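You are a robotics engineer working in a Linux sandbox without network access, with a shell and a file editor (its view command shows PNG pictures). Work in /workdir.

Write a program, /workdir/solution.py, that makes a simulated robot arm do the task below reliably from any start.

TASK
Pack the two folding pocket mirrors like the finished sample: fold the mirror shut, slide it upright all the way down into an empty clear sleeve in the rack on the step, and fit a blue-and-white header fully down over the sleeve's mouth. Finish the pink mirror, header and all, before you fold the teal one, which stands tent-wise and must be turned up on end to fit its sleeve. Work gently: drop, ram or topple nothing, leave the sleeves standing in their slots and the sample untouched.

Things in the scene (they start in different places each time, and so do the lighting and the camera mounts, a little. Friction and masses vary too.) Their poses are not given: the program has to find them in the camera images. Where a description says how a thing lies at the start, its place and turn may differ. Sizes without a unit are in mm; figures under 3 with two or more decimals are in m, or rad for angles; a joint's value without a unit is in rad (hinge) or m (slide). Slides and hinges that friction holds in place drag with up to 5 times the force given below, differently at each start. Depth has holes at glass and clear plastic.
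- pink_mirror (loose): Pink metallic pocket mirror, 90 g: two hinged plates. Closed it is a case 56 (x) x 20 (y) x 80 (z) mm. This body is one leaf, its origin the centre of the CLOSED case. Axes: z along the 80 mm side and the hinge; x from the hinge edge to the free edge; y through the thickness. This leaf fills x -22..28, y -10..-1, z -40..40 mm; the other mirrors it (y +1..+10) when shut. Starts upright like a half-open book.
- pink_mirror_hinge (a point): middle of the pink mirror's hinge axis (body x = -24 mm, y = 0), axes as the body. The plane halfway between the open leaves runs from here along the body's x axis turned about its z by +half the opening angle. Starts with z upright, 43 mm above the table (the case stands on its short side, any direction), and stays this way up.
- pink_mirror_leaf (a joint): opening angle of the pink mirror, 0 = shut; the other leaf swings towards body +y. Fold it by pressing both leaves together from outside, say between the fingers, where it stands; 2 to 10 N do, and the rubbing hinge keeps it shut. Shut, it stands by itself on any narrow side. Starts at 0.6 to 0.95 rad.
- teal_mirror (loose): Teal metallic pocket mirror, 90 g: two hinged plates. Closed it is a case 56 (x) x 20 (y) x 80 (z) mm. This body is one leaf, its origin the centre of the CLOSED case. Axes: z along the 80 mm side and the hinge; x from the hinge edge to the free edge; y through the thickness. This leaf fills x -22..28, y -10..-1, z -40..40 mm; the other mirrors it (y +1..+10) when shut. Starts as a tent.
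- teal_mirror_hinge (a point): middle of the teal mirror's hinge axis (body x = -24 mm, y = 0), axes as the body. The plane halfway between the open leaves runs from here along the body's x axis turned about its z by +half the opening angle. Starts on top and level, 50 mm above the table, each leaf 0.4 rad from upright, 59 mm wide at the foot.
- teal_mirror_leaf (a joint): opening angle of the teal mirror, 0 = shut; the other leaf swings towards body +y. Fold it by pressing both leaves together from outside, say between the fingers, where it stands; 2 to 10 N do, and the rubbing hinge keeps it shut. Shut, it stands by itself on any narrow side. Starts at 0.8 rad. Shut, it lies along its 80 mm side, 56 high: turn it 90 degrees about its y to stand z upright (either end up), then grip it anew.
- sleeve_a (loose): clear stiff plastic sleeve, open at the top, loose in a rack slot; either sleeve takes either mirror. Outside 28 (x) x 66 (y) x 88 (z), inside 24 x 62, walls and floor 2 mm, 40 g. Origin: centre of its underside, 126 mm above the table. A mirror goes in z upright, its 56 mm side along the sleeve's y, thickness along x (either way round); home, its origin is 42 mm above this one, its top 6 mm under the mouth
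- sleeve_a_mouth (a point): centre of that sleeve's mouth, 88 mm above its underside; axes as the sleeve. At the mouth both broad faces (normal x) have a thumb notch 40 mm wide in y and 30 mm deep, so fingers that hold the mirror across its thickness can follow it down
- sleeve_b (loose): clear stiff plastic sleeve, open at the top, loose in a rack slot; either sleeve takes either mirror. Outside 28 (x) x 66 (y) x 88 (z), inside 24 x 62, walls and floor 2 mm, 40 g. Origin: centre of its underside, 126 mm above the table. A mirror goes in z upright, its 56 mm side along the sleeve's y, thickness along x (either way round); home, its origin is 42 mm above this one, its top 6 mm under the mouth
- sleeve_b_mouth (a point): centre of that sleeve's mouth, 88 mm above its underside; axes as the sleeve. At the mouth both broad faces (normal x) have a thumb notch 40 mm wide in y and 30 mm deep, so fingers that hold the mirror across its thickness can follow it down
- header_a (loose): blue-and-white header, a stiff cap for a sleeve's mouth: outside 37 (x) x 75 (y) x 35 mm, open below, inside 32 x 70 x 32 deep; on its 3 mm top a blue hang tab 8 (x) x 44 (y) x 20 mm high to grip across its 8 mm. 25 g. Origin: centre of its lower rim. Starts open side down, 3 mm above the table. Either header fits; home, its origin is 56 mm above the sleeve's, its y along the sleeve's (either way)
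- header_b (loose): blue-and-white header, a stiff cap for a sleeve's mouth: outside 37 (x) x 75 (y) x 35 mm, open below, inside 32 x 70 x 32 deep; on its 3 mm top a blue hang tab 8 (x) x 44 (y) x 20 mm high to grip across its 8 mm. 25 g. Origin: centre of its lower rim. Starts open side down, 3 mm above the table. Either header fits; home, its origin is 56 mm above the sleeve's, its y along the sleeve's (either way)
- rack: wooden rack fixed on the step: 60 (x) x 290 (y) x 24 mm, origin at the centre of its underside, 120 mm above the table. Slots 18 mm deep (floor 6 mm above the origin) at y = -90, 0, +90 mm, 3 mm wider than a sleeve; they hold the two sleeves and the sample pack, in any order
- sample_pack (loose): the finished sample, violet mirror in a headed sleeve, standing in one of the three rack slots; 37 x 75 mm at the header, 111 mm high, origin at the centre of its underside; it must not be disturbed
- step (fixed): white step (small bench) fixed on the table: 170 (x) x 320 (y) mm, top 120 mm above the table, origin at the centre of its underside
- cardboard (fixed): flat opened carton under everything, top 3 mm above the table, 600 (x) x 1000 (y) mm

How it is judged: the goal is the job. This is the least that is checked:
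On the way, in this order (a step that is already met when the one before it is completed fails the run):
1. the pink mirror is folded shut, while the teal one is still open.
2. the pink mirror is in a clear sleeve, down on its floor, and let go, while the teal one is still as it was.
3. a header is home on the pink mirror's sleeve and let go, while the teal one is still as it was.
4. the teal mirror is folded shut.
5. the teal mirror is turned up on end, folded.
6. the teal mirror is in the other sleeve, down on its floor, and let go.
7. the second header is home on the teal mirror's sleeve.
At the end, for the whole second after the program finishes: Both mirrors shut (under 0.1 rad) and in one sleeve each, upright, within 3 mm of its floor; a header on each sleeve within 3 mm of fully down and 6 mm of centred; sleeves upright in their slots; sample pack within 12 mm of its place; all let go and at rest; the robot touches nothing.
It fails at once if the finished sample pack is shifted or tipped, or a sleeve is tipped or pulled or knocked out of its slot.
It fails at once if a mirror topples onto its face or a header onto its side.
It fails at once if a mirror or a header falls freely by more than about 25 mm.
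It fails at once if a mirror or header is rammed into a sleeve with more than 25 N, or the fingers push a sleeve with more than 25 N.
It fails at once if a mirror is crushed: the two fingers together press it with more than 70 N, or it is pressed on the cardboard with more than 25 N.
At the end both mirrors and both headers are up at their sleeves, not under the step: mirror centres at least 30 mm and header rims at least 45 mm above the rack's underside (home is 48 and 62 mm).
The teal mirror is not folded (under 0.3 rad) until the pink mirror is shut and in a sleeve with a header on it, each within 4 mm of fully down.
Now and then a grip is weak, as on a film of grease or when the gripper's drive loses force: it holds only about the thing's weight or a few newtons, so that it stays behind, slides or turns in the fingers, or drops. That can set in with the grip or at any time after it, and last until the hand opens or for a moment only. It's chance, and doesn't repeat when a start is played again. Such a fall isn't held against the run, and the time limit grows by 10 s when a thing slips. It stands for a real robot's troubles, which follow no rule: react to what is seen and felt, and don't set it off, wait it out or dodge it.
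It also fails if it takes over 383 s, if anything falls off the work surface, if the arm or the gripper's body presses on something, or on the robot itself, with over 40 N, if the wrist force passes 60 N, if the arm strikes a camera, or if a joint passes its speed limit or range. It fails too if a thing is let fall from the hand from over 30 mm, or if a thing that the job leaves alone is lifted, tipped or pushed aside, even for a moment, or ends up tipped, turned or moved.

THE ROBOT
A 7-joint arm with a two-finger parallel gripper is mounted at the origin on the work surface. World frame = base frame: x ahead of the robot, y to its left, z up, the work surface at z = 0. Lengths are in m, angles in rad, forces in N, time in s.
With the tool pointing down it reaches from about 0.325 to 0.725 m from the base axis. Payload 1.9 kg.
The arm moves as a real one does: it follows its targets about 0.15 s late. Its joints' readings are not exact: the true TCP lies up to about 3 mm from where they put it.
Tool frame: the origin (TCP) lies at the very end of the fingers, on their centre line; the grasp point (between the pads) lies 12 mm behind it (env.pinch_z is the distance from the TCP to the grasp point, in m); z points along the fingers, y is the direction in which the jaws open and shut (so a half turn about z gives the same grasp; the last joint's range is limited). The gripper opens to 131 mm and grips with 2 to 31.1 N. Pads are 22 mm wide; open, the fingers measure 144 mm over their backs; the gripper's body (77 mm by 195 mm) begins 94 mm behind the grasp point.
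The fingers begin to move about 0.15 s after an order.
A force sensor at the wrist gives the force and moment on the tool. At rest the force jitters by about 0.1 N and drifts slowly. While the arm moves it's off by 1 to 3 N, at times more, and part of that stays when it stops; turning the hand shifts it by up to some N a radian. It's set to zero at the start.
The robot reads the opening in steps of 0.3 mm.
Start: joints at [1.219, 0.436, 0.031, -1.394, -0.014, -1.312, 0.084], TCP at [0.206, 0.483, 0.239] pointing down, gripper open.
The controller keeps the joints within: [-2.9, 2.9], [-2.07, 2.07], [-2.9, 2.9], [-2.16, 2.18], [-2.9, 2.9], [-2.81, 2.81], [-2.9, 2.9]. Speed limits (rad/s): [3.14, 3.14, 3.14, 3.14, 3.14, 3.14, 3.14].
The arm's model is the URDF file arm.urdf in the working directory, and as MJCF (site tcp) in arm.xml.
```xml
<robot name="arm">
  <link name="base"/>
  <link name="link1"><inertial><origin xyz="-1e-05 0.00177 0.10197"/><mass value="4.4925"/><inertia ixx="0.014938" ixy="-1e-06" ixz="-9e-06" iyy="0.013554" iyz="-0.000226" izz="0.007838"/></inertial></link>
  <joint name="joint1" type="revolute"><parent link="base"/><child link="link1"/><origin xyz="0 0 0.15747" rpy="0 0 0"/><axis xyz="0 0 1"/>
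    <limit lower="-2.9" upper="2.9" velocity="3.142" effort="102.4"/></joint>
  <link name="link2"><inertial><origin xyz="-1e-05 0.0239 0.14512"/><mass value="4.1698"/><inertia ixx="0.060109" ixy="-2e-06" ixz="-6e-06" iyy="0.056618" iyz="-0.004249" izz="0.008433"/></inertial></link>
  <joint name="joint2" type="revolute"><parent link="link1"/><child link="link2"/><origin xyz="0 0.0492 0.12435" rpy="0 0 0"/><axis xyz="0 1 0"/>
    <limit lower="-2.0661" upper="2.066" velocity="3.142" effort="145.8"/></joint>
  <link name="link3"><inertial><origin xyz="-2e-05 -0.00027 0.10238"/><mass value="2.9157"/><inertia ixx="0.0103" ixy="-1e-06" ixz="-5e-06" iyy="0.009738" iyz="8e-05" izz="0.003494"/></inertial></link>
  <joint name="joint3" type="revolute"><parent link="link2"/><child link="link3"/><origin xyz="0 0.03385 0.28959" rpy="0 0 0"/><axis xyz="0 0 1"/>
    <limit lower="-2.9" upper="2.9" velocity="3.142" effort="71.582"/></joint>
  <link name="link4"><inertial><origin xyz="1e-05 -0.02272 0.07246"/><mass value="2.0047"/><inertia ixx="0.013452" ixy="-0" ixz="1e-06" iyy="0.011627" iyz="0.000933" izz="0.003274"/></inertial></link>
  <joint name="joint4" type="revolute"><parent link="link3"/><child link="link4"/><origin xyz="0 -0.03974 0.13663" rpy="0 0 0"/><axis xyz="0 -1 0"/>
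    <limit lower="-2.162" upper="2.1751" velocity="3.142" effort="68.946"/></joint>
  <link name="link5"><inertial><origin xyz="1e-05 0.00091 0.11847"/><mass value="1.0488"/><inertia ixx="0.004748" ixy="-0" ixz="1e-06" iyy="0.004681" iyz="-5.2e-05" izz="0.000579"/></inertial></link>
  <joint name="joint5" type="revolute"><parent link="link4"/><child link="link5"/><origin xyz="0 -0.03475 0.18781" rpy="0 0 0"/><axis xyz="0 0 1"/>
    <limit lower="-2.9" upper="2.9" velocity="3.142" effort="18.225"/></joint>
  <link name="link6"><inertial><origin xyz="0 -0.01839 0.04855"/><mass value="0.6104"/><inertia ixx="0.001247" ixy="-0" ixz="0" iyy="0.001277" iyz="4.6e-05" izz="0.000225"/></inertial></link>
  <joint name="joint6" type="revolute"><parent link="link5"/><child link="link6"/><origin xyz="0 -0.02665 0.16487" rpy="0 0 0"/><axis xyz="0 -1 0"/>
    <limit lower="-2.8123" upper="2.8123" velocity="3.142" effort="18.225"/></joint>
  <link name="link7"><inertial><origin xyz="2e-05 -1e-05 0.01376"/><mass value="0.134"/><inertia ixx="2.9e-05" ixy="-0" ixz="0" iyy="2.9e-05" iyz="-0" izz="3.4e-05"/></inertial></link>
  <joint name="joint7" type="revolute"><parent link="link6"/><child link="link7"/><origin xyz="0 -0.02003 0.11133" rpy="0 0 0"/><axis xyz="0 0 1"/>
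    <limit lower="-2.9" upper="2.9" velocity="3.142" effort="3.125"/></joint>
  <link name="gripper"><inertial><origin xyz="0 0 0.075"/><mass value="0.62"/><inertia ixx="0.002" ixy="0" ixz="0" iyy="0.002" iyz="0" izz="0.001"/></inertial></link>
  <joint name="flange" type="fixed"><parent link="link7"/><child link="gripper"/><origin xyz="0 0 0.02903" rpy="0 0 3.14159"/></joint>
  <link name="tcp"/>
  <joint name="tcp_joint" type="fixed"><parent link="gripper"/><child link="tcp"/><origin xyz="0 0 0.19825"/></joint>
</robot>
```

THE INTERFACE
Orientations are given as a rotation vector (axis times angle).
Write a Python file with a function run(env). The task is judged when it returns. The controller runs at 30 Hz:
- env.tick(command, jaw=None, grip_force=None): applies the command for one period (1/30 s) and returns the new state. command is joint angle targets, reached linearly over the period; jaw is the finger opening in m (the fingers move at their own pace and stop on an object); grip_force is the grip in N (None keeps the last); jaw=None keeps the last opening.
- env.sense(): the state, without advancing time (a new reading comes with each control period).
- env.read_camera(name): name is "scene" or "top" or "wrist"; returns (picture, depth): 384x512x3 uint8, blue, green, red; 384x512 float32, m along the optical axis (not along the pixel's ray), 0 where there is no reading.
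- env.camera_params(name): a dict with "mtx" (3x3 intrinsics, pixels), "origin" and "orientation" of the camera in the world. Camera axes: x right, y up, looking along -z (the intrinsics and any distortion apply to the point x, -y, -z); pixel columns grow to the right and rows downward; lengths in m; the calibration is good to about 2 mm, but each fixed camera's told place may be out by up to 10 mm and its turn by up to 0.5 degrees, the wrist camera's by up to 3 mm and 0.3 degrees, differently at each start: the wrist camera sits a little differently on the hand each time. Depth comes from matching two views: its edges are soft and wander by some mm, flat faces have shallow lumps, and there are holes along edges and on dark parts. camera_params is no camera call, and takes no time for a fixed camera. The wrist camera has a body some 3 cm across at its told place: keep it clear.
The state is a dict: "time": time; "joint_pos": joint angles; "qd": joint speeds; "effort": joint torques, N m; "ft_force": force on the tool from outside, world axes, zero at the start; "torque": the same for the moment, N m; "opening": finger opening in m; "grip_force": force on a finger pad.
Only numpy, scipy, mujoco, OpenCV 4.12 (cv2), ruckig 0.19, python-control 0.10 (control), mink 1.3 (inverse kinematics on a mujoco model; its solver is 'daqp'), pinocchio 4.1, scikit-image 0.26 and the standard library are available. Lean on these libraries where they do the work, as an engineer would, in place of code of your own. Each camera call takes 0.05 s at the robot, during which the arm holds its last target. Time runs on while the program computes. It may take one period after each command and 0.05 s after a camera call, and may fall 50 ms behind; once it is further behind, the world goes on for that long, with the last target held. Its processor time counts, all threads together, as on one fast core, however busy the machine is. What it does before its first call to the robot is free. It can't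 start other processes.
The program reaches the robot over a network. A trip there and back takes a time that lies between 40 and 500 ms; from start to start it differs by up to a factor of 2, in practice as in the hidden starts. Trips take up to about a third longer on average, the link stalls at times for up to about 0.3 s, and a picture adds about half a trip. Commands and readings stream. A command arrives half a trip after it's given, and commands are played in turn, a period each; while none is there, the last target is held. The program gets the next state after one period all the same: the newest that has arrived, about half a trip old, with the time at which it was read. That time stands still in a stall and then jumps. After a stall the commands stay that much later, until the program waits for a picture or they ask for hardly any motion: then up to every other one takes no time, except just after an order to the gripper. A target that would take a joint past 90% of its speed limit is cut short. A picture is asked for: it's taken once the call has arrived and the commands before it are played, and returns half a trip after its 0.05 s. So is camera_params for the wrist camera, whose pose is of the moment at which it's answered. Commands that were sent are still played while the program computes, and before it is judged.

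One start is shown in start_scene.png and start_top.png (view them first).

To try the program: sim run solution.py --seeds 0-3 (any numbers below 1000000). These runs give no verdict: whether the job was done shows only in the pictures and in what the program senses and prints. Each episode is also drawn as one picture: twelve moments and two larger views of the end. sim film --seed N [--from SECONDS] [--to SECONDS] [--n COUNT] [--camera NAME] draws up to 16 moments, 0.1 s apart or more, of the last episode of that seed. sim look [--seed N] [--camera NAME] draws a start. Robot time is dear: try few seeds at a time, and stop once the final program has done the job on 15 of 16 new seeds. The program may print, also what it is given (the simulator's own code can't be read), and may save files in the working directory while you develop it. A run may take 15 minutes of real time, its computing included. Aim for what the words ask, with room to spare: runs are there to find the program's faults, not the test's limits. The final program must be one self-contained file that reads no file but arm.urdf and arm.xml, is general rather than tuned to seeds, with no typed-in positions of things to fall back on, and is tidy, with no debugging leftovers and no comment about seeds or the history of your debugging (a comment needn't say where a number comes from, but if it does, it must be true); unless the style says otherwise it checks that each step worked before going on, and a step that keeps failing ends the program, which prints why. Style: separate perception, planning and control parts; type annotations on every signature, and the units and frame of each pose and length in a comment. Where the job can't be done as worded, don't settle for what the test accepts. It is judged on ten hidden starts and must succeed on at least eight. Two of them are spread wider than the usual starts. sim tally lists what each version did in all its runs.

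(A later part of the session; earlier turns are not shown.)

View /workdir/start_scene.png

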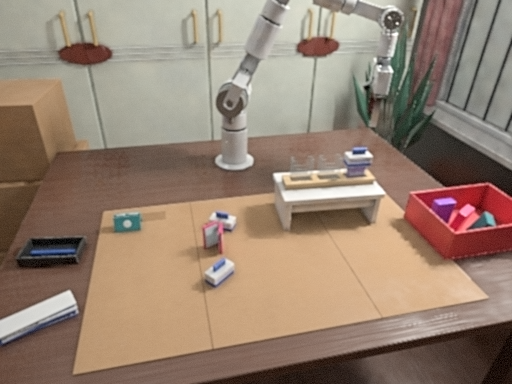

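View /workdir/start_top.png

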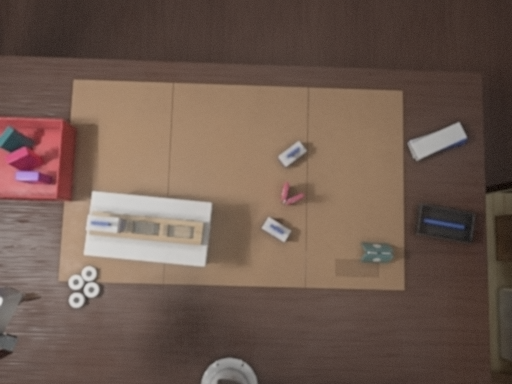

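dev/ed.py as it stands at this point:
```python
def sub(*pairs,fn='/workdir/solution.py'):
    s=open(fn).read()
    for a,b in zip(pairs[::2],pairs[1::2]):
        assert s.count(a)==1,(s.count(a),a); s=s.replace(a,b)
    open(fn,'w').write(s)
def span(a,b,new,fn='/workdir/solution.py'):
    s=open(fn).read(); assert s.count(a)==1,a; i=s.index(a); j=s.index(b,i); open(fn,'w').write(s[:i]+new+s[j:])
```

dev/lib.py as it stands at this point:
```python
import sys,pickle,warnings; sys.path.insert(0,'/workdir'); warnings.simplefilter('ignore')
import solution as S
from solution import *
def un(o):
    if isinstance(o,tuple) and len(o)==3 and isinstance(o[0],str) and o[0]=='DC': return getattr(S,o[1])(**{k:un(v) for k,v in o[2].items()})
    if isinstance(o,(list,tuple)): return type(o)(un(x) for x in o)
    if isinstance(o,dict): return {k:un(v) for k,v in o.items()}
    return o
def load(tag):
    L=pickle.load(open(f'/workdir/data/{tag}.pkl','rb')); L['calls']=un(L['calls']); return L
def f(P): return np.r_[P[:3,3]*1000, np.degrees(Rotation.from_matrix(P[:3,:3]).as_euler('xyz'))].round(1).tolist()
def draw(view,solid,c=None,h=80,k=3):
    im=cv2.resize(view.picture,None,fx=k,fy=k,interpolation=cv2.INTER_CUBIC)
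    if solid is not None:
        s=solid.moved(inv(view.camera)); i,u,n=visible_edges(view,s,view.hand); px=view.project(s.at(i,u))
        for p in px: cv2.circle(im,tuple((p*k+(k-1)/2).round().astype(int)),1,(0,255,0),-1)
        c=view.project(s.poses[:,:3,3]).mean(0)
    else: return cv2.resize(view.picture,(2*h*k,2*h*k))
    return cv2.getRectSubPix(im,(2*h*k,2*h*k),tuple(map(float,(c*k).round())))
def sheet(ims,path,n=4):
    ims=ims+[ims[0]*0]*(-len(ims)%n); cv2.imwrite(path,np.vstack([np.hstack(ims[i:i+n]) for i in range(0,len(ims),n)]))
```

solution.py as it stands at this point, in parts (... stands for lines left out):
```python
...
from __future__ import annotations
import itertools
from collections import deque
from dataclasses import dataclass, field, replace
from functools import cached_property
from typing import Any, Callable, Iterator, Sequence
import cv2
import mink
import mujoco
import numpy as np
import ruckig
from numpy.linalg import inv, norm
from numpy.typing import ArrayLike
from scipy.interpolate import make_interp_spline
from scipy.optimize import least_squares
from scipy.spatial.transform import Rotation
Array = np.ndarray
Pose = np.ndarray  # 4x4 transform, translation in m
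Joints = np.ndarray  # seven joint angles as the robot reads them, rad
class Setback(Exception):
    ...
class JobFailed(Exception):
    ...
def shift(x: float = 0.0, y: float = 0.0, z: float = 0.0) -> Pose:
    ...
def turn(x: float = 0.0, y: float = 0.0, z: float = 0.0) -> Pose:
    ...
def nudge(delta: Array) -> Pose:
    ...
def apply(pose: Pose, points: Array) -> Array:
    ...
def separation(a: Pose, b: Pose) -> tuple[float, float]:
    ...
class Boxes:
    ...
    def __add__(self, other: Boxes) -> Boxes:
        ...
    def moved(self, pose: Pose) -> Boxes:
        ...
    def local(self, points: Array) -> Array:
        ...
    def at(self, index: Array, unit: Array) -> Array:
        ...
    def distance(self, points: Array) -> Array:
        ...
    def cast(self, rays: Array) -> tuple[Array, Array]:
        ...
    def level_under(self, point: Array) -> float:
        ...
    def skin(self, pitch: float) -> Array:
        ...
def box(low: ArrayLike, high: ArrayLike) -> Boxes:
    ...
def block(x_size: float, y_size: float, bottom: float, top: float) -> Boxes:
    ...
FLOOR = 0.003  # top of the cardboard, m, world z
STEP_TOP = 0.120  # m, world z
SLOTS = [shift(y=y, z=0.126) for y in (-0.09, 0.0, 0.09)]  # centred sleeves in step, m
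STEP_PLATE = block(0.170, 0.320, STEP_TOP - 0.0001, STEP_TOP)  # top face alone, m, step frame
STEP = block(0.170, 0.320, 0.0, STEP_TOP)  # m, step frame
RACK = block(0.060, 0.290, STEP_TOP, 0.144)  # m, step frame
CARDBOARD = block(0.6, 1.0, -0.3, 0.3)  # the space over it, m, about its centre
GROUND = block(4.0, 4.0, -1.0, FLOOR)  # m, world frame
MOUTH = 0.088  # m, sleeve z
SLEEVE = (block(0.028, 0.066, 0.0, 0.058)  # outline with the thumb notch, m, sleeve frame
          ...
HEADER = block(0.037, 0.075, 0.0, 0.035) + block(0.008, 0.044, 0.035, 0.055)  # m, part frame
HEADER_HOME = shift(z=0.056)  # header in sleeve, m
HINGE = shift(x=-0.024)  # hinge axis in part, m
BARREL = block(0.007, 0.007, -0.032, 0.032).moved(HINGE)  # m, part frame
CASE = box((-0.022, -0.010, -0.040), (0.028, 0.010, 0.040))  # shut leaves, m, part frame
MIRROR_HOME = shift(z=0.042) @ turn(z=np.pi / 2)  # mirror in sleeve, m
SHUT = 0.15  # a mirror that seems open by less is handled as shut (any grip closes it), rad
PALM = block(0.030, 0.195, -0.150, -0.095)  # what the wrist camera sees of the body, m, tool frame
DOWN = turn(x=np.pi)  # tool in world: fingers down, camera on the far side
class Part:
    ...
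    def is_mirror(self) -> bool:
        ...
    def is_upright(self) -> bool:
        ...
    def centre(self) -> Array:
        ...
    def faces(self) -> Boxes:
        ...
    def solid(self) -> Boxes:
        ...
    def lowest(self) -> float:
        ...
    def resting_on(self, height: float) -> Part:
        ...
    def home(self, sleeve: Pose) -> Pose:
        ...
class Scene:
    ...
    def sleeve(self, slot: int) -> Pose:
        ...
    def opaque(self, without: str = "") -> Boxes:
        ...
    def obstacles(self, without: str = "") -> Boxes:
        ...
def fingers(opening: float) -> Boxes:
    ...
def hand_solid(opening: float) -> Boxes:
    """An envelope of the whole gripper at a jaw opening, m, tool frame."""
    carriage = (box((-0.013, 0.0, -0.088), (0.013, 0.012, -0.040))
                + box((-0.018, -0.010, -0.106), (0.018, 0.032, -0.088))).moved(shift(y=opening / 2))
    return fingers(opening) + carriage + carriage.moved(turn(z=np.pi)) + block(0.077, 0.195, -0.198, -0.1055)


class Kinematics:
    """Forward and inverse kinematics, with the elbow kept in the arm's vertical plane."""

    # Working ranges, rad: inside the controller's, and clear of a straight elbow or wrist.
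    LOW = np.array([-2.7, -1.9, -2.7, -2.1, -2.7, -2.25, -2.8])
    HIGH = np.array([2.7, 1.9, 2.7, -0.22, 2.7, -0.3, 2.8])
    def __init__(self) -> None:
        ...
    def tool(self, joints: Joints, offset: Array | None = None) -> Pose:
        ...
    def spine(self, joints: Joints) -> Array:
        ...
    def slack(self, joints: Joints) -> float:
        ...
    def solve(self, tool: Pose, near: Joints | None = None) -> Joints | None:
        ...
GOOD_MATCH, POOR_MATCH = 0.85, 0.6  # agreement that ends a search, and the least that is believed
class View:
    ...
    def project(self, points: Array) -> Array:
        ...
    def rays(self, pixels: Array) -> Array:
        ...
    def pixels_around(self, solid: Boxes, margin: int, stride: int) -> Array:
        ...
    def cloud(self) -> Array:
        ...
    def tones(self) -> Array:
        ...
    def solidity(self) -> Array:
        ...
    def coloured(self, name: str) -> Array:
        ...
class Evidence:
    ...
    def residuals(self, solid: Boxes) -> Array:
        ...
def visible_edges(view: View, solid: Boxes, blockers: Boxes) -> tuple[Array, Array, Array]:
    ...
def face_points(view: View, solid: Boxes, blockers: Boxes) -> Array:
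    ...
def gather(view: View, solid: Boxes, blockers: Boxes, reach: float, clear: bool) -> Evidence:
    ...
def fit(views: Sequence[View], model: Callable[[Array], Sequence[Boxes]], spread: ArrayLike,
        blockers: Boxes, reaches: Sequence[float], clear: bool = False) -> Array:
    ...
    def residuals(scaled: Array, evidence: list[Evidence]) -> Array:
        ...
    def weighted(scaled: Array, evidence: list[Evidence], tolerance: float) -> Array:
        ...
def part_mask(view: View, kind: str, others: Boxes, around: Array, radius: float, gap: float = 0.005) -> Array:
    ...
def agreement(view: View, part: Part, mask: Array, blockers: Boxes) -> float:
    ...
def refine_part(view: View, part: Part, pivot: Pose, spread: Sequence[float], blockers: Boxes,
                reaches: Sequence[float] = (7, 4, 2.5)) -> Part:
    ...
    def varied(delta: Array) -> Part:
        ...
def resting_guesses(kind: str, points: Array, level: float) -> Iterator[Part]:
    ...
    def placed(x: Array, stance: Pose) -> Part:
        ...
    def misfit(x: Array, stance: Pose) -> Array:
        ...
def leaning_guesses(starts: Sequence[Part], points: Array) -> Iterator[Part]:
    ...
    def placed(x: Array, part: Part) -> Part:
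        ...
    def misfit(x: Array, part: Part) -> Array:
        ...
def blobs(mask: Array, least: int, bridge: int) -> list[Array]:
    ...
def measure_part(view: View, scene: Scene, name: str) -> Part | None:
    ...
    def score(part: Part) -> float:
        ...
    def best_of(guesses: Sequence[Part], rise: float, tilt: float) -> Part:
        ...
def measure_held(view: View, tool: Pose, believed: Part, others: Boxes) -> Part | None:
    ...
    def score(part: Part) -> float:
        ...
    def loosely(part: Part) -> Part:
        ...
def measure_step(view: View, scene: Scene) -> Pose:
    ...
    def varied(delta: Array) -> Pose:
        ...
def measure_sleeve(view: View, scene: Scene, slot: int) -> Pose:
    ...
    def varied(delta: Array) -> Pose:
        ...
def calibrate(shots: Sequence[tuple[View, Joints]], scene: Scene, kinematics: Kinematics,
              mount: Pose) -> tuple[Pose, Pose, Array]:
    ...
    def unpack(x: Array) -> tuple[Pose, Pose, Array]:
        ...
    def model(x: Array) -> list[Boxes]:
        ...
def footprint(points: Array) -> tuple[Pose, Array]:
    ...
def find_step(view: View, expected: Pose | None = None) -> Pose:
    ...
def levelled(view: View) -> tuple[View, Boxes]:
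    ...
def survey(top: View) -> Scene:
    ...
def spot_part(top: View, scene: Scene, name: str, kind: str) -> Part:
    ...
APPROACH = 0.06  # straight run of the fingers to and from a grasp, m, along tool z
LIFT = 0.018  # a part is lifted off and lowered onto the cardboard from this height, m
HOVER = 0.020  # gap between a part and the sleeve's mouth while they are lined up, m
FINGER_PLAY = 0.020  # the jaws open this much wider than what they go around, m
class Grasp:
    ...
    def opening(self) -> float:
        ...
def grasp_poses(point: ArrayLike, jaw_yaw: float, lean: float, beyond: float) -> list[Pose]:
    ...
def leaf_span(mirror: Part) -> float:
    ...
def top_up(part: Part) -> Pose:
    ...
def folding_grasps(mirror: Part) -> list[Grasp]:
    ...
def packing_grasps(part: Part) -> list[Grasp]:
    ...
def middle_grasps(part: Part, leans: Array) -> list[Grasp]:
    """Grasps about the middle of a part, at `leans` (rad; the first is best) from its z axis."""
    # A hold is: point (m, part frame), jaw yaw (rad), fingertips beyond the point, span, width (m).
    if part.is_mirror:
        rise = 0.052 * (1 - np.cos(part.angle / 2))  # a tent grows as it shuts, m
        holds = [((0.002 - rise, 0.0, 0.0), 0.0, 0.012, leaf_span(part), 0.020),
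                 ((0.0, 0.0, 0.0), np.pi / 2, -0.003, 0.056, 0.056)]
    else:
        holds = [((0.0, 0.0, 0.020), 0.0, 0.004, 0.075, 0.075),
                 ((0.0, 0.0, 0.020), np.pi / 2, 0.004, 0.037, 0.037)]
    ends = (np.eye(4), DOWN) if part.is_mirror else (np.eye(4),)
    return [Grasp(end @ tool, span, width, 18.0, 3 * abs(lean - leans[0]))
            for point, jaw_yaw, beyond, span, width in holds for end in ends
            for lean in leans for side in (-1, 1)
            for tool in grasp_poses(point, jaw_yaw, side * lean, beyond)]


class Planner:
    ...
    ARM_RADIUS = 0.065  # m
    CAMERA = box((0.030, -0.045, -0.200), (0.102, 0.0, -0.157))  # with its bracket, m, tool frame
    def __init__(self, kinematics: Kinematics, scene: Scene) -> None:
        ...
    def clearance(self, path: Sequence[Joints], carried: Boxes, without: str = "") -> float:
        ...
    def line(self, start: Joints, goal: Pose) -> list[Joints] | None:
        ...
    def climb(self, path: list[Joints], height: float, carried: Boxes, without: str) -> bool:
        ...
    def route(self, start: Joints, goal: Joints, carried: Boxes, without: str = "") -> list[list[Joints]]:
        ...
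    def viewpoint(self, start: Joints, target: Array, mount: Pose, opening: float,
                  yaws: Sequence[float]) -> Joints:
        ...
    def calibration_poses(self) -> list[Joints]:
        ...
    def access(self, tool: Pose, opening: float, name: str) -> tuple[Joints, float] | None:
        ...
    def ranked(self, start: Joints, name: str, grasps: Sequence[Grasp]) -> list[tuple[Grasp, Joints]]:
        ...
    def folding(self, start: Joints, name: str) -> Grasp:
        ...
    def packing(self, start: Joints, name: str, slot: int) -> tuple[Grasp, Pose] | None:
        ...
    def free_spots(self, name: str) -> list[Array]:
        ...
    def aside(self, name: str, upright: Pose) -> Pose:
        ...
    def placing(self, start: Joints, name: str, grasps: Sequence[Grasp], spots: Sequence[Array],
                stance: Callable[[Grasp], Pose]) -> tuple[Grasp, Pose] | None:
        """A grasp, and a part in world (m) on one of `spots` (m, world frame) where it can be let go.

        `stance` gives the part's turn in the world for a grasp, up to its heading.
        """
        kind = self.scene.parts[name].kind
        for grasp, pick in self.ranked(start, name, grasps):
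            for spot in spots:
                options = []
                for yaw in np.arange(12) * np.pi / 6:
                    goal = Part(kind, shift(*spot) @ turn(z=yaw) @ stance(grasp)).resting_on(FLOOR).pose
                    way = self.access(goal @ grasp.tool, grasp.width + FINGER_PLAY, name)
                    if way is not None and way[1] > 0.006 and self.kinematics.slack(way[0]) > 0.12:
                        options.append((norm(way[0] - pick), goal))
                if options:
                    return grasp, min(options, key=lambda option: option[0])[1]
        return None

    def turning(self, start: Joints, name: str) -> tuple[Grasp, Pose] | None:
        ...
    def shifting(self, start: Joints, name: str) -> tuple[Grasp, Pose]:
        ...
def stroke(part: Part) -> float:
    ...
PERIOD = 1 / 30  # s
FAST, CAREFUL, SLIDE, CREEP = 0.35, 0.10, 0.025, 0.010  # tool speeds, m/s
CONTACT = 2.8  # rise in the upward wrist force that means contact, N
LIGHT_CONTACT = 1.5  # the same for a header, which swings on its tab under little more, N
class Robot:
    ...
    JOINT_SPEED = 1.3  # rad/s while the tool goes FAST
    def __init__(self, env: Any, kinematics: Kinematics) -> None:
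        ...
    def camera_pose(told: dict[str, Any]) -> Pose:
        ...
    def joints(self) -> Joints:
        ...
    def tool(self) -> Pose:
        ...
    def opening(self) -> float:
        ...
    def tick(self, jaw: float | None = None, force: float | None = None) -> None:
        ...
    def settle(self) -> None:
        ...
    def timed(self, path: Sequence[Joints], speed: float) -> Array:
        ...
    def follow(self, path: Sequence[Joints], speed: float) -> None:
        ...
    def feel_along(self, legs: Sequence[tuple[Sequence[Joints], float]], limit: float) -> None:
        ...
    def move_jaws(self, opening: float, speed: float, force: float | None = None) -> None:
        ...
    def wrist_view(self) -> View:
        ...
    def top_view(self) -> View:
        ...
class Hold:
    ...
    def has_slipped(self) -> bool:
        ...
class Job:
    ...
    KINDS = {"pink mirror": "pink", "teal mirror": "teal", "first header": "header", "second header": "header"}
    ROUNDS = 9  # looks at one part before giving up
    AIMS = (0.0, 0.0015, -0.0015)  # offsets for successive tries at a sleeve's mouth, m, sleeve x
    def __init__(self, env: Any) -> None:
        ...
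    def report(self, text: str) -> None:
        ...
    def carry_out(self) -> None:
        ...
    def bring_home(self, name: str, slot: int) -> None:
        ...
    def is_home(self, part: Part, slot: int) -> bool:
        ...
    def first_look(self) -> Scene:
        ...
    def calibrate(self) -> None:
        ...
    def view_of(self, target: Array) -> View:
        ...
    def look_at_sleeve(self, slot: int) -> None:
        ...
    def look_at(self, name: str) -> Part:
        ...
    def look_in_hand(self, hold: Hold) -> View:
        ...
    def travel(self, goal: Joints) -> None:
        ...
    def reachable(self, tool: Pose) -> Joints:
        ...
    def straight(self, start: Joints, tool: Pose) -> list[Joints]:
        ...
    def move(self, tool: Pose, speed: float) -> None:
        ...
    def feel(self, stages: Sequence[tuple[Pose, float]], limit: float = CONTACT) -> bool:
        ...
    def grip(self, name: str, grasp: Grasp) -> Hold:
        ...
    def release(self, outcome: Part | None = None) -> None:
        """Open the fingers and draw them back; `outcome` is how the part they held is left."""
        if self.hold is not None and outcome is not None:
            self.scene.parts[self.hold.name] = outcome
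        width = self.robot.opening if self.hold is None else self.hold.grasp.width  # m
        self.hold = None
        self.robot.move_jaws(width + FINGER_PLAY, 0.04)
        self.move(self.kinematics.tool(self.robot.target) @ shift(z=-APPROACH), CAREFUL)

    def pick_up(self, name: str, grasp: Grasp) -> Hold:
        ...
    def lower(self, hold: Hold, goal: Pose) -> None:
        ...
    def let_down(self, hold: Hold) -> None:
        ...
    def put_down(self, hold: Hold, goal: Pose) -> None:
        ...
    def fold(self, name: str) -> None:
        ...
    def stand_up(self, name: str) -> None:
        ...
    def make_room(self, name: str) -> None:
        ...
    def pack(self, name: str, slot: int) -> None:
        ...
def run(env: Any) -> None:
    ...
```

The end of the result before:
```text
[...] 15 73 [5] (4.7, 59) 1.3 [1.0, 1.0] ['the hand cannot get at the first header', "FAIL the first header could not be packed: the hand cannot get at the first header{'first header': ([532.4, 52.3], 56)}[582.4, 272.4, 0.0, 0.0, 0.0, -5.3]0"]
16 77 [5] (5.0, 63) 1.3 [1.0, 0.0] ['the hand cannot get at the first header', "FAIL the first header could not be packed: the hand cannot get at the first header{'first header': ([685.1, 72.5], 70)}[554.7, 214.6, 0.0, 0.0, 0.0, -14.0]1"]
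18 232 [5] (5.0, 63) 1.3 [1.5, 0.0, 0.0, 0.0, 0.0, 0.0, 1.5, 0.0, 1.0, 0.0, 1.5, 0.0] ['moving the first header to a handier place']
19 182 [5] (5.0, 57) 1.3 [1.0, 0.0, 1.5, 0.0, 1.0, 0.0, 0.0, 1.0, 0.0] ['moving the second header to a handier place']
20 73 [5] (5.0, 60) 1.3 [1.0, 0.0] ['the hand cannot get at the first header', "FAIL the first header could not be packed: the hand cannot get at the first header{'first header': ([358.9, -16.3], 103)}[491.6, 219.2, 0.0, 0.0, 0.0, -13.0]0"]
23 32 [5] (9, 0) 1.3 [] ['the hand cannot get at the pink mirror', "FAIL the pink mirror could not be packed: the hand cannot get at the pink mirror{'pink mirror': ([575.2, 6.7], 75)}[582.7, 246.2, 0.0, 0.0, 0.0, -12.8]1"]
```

```bash
cd /workdir/dev; python3 - <<'E'
from ed import *
sub('''                    way = self.access(goal @ grasp.tool, grasp.width''','''                    if goal[:2, 2] @ spot < -0.05:  # lying with its top to the robot, it could not be stood up
                        continue
                    way = self.access(goal @ grasp.tool, grasp.width''','-2.7, -2.1, -2.7','-2.7, -2.14, -2.7',
'''        self.move(self.kinematics.tool(self.robot.target) @ shift(z=-APPROACH), CAREFUL)
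''','''        retreat = self.planner.line(self.robot.target, self.robot.tool @ shift(z=-APPROACH))
        if retreat is not None:  # otherwise the next route starts by rising
            self.robot.follow(retreat, CAREFUL)
''')
E
cat > inject.py <<'E'

_PLAN=PLANHERE; _cnt=[0]; _ev=[]
_pu=Job.pick_up
def _pu2(s,name,grasp):
    h=_pu(s,name,grasp); key=(name,sum(1 for e in _ev if e[0]==name)); d=_PLAN.get(key)
    _ev.append((name,None if d is None else len(_LOG['ticks'])+d[0],d and d[1],grasp.width)); return h
Job.pick_up=_pu2
_tk=_Proxy.tick
def _tk2(s,q,jaw=None,grip_force=None):
    n=len(_LOG['ticks'])
    for name,t,d,w in _ev:
        if t==n: jaw=w+.004; _say(f'INJECT {name} {_now():.1f}')
        if t is not None and t+d==n: jaw=max(w-.012,0)
    return _tk(s,q,jaw,grip_force)
_Proxy.tick=_tk2
E
cd ..; cat > dev/inj.sh <<'E'
cd /workdir; cat solution.py dev/wrap_tail.py dev/inject.py | sed "s/PLANHERE/$2/" > injected.py; sim run injected.py --seeds $1
E
bash dev/inj.sh 15-16 "{('pink mirror',0):(18,12),('first header',0):(25,12),('teal mirror',0):(30,12)}"
```

```text
seed 15: stopped at 282.93 s: the program stopped with an error, or used up its computing time (282.93 s, 17.71 s of it while the program computed)
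  peaks (forces smoothed over 0.04 s; joint_speed as a share of its limit): {'wrist_N': 6.63, 'joint_speed': 0.41}
  printed:
    Traceback (most recent call last):
      File "/workdir/injected.py", line 1485, in run
        _print('log',tag); open(f'/workdir/data/{tag}.txt','w').write('\n'.join(_TXT)+'\n'); _pk.dump(_LOG,open(f'/workdir/data/{tag}.pkl','wb'))
                                                                                             ~~~~~~~~^^^^^^^^^^^^^^^^^^^^^^^^^^^^^^^^^^^^^^^^^^^^
    OSError: [Errno 27] File too large
    [ 29.7 s] folding the pink mirror
    [ 41.7 s] taking the pink mirror to its sleeve
    INJECT pink mirror 49.3
    [ 55.7 s] the pink mirror has slipped out of the fingers
    [ 60.6 s] the pink mirror was not where it was expected
    [ 65.7 s] standing the pink mirror up
    [ 85.2 s] taking the pink mirror to its sleeve
    [106.8 s] the pink mirror is home
    [110.1 s] taking the first header to its sleeve
    INJECT first header 118.6
    [123.2 s] the first header has slipped out of the fingers
    [128.8 s] the first header was not where it was expected
    [134.8 s] standing the first header up
    [154.3 s] taking the first header to its sleeve
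    [176.6 s] the first header is home
    [179.4 s] standing the teal mirror up
    INJECT teal mirror 191.2
    [197.0 s] the teal mirror has slipped out of the fingers
    [199.8 s] standing the teal mirror up
    [208.3 s] the jaws stopped at 50 mm on the teal mirror
    [210.6 s] standing the teal mirror up
    [218.9 s] the jaws stopped at 50 mm on the teal mirror
    [221.1 s] standing the teal mirror up
    [229.6 s] the jaws stopped at 50 mm on the teal mirror
    [231.8 s] standing the teal mirror up
    [240.4 s] the jaws stopped at 50 mm on the teal mirror
    [242.5 s] standing the teal mirror up
    [250.9 s] the jaws stopped at 50 mm on the teal mirror
    [252.9 s] standing the teal mirror up
    [261.4 s] the jaws stopped at 50 mm on the teal mirror
    [263.5 s] standing the teal mirror up
    [272.3 s] the jaws stopped at 50 mm on the teal mirror
    [274.4 s] standing the teal mirror up
    [282.9 s] the jaws stopped at 50 mm on the teal mirror
    Stopped: the teal mirror could not be packed: the jaws stopped at 50 mm on the teal mirror
    log 11100
seed 16: ran (282.64 s, 18.71 s of it while the program computed)
  peaks (forces smoothed over 0.04 s; joint_speed as a share of its limit): {'wrist_N': 2.49, 'joint_speed': 0.41}
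  printed:
    [ 32.1 s] folding the pink mirror
    [ 45.0 s] taking the pink mirror to its sleeve
    INJECT pink mirror 53.2
    [ 59.6 s] the pink mirror has slipped out of the fingers
    [ 64.7 s] the pink mirror was not where it was expected
    [ 70.1 s] taking the pink mirror to its sleeve
    [ 93.4 s] the pink mirror is home
    [ 98.1 s] taking the first header to its sleeve
    INJECT first header 107.4
    [113.6 s] the first header has slipped out of the fingers
    [118.7 s] the first header was not where it was expected
    [124.7 s] standing the first header up
    [144.3 s] taking the first header to its sleeve
    [167.4 s] the first header is home
    [170.9 s] standing the teal mirror up
    INJECT teal mirror 183.6
    [189.4 s] the teal mirror has slipped out of the fingers
    [192.8 s] moving the teal mirror to a handier place
    [203.1 s] the jaws stopped at 50 mm on the teal mirror
    [205.2 s] moving the teal mirror to a handier place
    [213.2 s] the jaws stopped at 50 mm on the teal mirror
    [215.3 s] moving the teal mirror to a handier place
    [223.9 s] the jaws stopped at 50 mm on the teal mirror
    [226.0 s] moving the teal mirror to a handier place
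    [234.1 s] the jaws stopped at 50 mm on the teal mirror
    [236.2 s] moving the teal mirror to a handier place
    [244.3 s] the jaws stopped at 50 mm on the teal mirror
    [246.7 s] moving the teal mirror to a handier place
    [255.2 s] the jaws stopped at 50 mm on the teal mirror
    [257.7 s] moving the teal mirror to a handier place
    [266.4 s] the jaws stopped at 50 mm on the teal mirror
    [268.9 s] moving the teal mirror to a handier place
    [280.9 s] the jaws stopped at 50 mm on the teal mirror
    Stopped: the teal mirror could not be packed: the jaws stopped at 50 mm on the teal mirror
    log 94722
seed 15 drawn, picture: /workdir/pics/film_11_15.png
seed 16 drawn, picture: /workdir/pics/film_11_16.png
2 run
```

```bash
cd /workdir/dev; python3 - <<'E'
from ed import *
sub('((0.0, 0.0, 0.0), np.pi / 2, -0.003, 0.056, 0.056)','((0.003, 0.0, 0.0), np.pi / 2, -0.003, 0.056, 0.050)')
sub("_pk.dump(_LOG,open(f'/workdir/data/{tag}.pkl','wb'))","b=_pk.dumps(_LOG); [open(f'/workdir/data/{tag}.pkl{i or \"\"}','wb').write(b[i*len(b)//4:(i+1)*len(b)//4]) for i in range(4)]",fn='wrap_tail.py')
sub("pickle.load(open(f'/workdir/data/{tag}.pkl','rb'))","pickle.loads(b''.join(open(p,'rb').read() for p in sorted(__import__('glob').glob(f'/workdir/data/{tag}.pkl*'))))",fn='lib.py')
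E
cd ..; bash dev/inj.sh 17-18 "{('pink mirror',0):(65,12),('teal mirror',0):(30,12),('second header',0):(112,12)}"
```

```text
seed 17: ran (213.92 s, 12.47 s of it while the program computed)
  peaks (forces smoothed over 0.04 s; joint_speed as a share of its limit): {'wrist_N': 2.4, 'joint_speed': 0.41}
  printed:
    [ 33.0 s] folding the pink mirror
    [ 45.9 s] taking the pink mirror to its sleeve
    INJECT pink mirror 55.6
    [ 60.5 s] the pink mirror has slipped out of the fingers
    [ 65.8 s] the pink mirror was not where it was expected
    [ 69.7 s] taking the pink mirror to its sleeve
    [ 91.9 s] the pink mirror is home
    [ 95.5 s] taking the first header to its sleeve
    [118.0 s] the first header is home
    [121.4 s] standing the teal mirror up
    INJECT teal mirror 135.6
    [141.5 s] the teal mirror has slipped out of the fingers
    [144.4 s] standing the teal mirror up
    [167.4 s] taking the teal mirror to its sleeve
    [189.1 s] the teal mirror is home
    [192.4 s] taking the second header to its sleeve
    INJECT second header 204.8
    [206.0 s] the second header stopped short at its sleeve
    [209.5 s] the second header has slipped out of the fingers
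    [211.6 s] the second header is home
    [211.6 s] both mirrors are packed
    log 72077
seed 18: ran (75.98 s, 10.68 s of it while the program computed)
  peaks (forces smoothed over 0.04 s; joint_speed as a share of its limit): {'wrist_N': 1.69, 'joint_speed': 0.41}
  printed:
    [ 29.3 s] folding the pink mirror
    [ 41.1 s] taking the pink mirror to its sleeve
    INJECT pink mirror 50.9
    [ 55.4 s] the pink mirror has slipped out of the fingers
    [ 60.4 s] the pink mirror was not where it was expected
    [ 66.3 s] the hand cannot get at the pink mirror
    [ 68.1 s] the hand cannot get at the pink mirror
    [ 69.6 s] the hand cannot get at the pink mirror
    [ 71.2 s] the hand cannot get at the pink mirror
    [ 72.6 s] the hand cannot get at the pink mirror
    [ 73.8 s] the hand cannot get at the pink mirror
    Stopped: the pink mirror could not be packed: the hand cannot get at the pink mirror
    log 32583
seed 17 drawn, picture: /workdir/pics/film_13_17.png
seed 18 drawn, picture: /workdir/pics/film_13_18.png
2 run
```

```bash
cd /workdir; grep -E "calib|measure_part" data/32583.txt | cut -c1-130; sed -n '/INJECT pink/,/taking/p;/INJECT teal/,/taking/p' data/72077.txt; sim film --seed 18 --from 50.8 --to 53 --n 8 --camera scene
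```

View /workdir/pics/film_13_18.png

```text
   13.3 calibrate (0.46s) [461.4, 178.3, 0.0, 0.0, 0.0, -9.5] mount [-1.2, -1.3, 0.9, 0.0, -0.1, 0.1] off [-0.   0.2 -0.5 -0.6 -1.
   21.0 measure_part (0.61s) second header [501.5, -133.1, 3.1, 0.0, -0.0, 110.2] a=0.00 sc 0.95 n24
   23.6 measure_part (0.83s) teal mirror [622.3, 53.7, 26.2, -99.5, 90.0, -164.3] a=0.78 sc 0.95 n24
   26.4 measure_part (0.53s) first header [708.9, -114.8, 3.0, -0.0, 0.0, -140.7] a=0.00 sc 0.96 n24
   29.3 measure_part (0.93s) pink mirror [445.3, -375.8, 42.9, -0.0, 0.0, -162.7] a=0.73 sc 0.92 n24
   41.1 measure_part (0.78s) pink mirror [451.4, -373.7, 42.8, 0.0, -0.0, -162.4] a=0.00 sc 0.94 n24
   57.3 measure_part (0.02s) None sc 0.90
   66.3 measure_part (0.88s) pink mirror [564.7, 19.1, 13.0, 90.0, 0.0, 177.3] a=0.00 sc 0.95 n24
   68.1 measure_part (0.94s) pink mirror [564.8, 19.3, 13.0, 90.0, -0.0, 177.2] a=0.00 sc 0.95 n24
   69.6 measure_part (0.96s) pink mirror [564.8, 19.0, 13.1, 90.0, -0.0, 177.4] a=0.00 sc 0.95 n24
   71.2 measure_part (1.04s) pink mirror [564.8, 19.0, 13.0, 90.0, -0.0, 177.3] a=0.00 sc 0.95 n24
   72.6 measure_part (0.98s) pink mirror [564.8, 19.2, 13.0, 90.0, -0.0, 177.3] a=0.00 sc 0.95 n24
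   73.8 measure_part (1.00s) pink mirror [564.8, 19.2, 13.0, 90.0, -0.0, 177.2] a=0.00 sc 0.95 n24
INJECT pink mirror 55.6
[ 60.5 s] the pink mirror has slipped out of the fingers
   62.6 measure_part (0.02s) None sc 0.91
   66.2 spot_part (0.10s) pink mirror [543.2, 31.5, 170.5]
[ 65.8 s] the pink mirror was not where it was expected
   69.7 measure_part (0.63s) pink mirror [547.2, 27.6, 159.8, 0.0, 0.0, 86.0] a=0.00 sc 0.93 n24
[ 69.7 s] taking the pink mirror to its sleeve
INJECT teal mirror 135.6
[141.5 s] the teal mirror has slipped out of the fingers
   144.4 measure_part (1.06s) teal mirror [537.2, -72.8, 30.1, -62.4, 90.0, 88.2] a=0.14 sc 0.88 n24
[144.4 s] standing the teal mirror up
   153.8 measure_held (0.18s) d [0.4, -0.5, -0.0, -0.0, 0.0, -0.0] sc 0.93 n2 open 19.7 F 18.0
   155.3 measure_held (0.19s) d [-0.0, -0.3, -0.0, -0.0, 0.0, 0.0] sc 0.93 n2 open 19.7 F 18.0
   160.3 measure_held (0.11s) d [0.5, -0.3, 0.0, -0.0, 0.0, 0.0] sc 0.91 n2 open 19.7 F 18.0
   167.4 measure_part (0.73s) teal mirror [536.6, -113.0, 42.8, 0.0, -0.0, 89.4] a=0.00 sc 0.94 n24
[167.4 s] taking the teal mirror to its sleeve
picture: /workdir/pics/part_0_18.png
```

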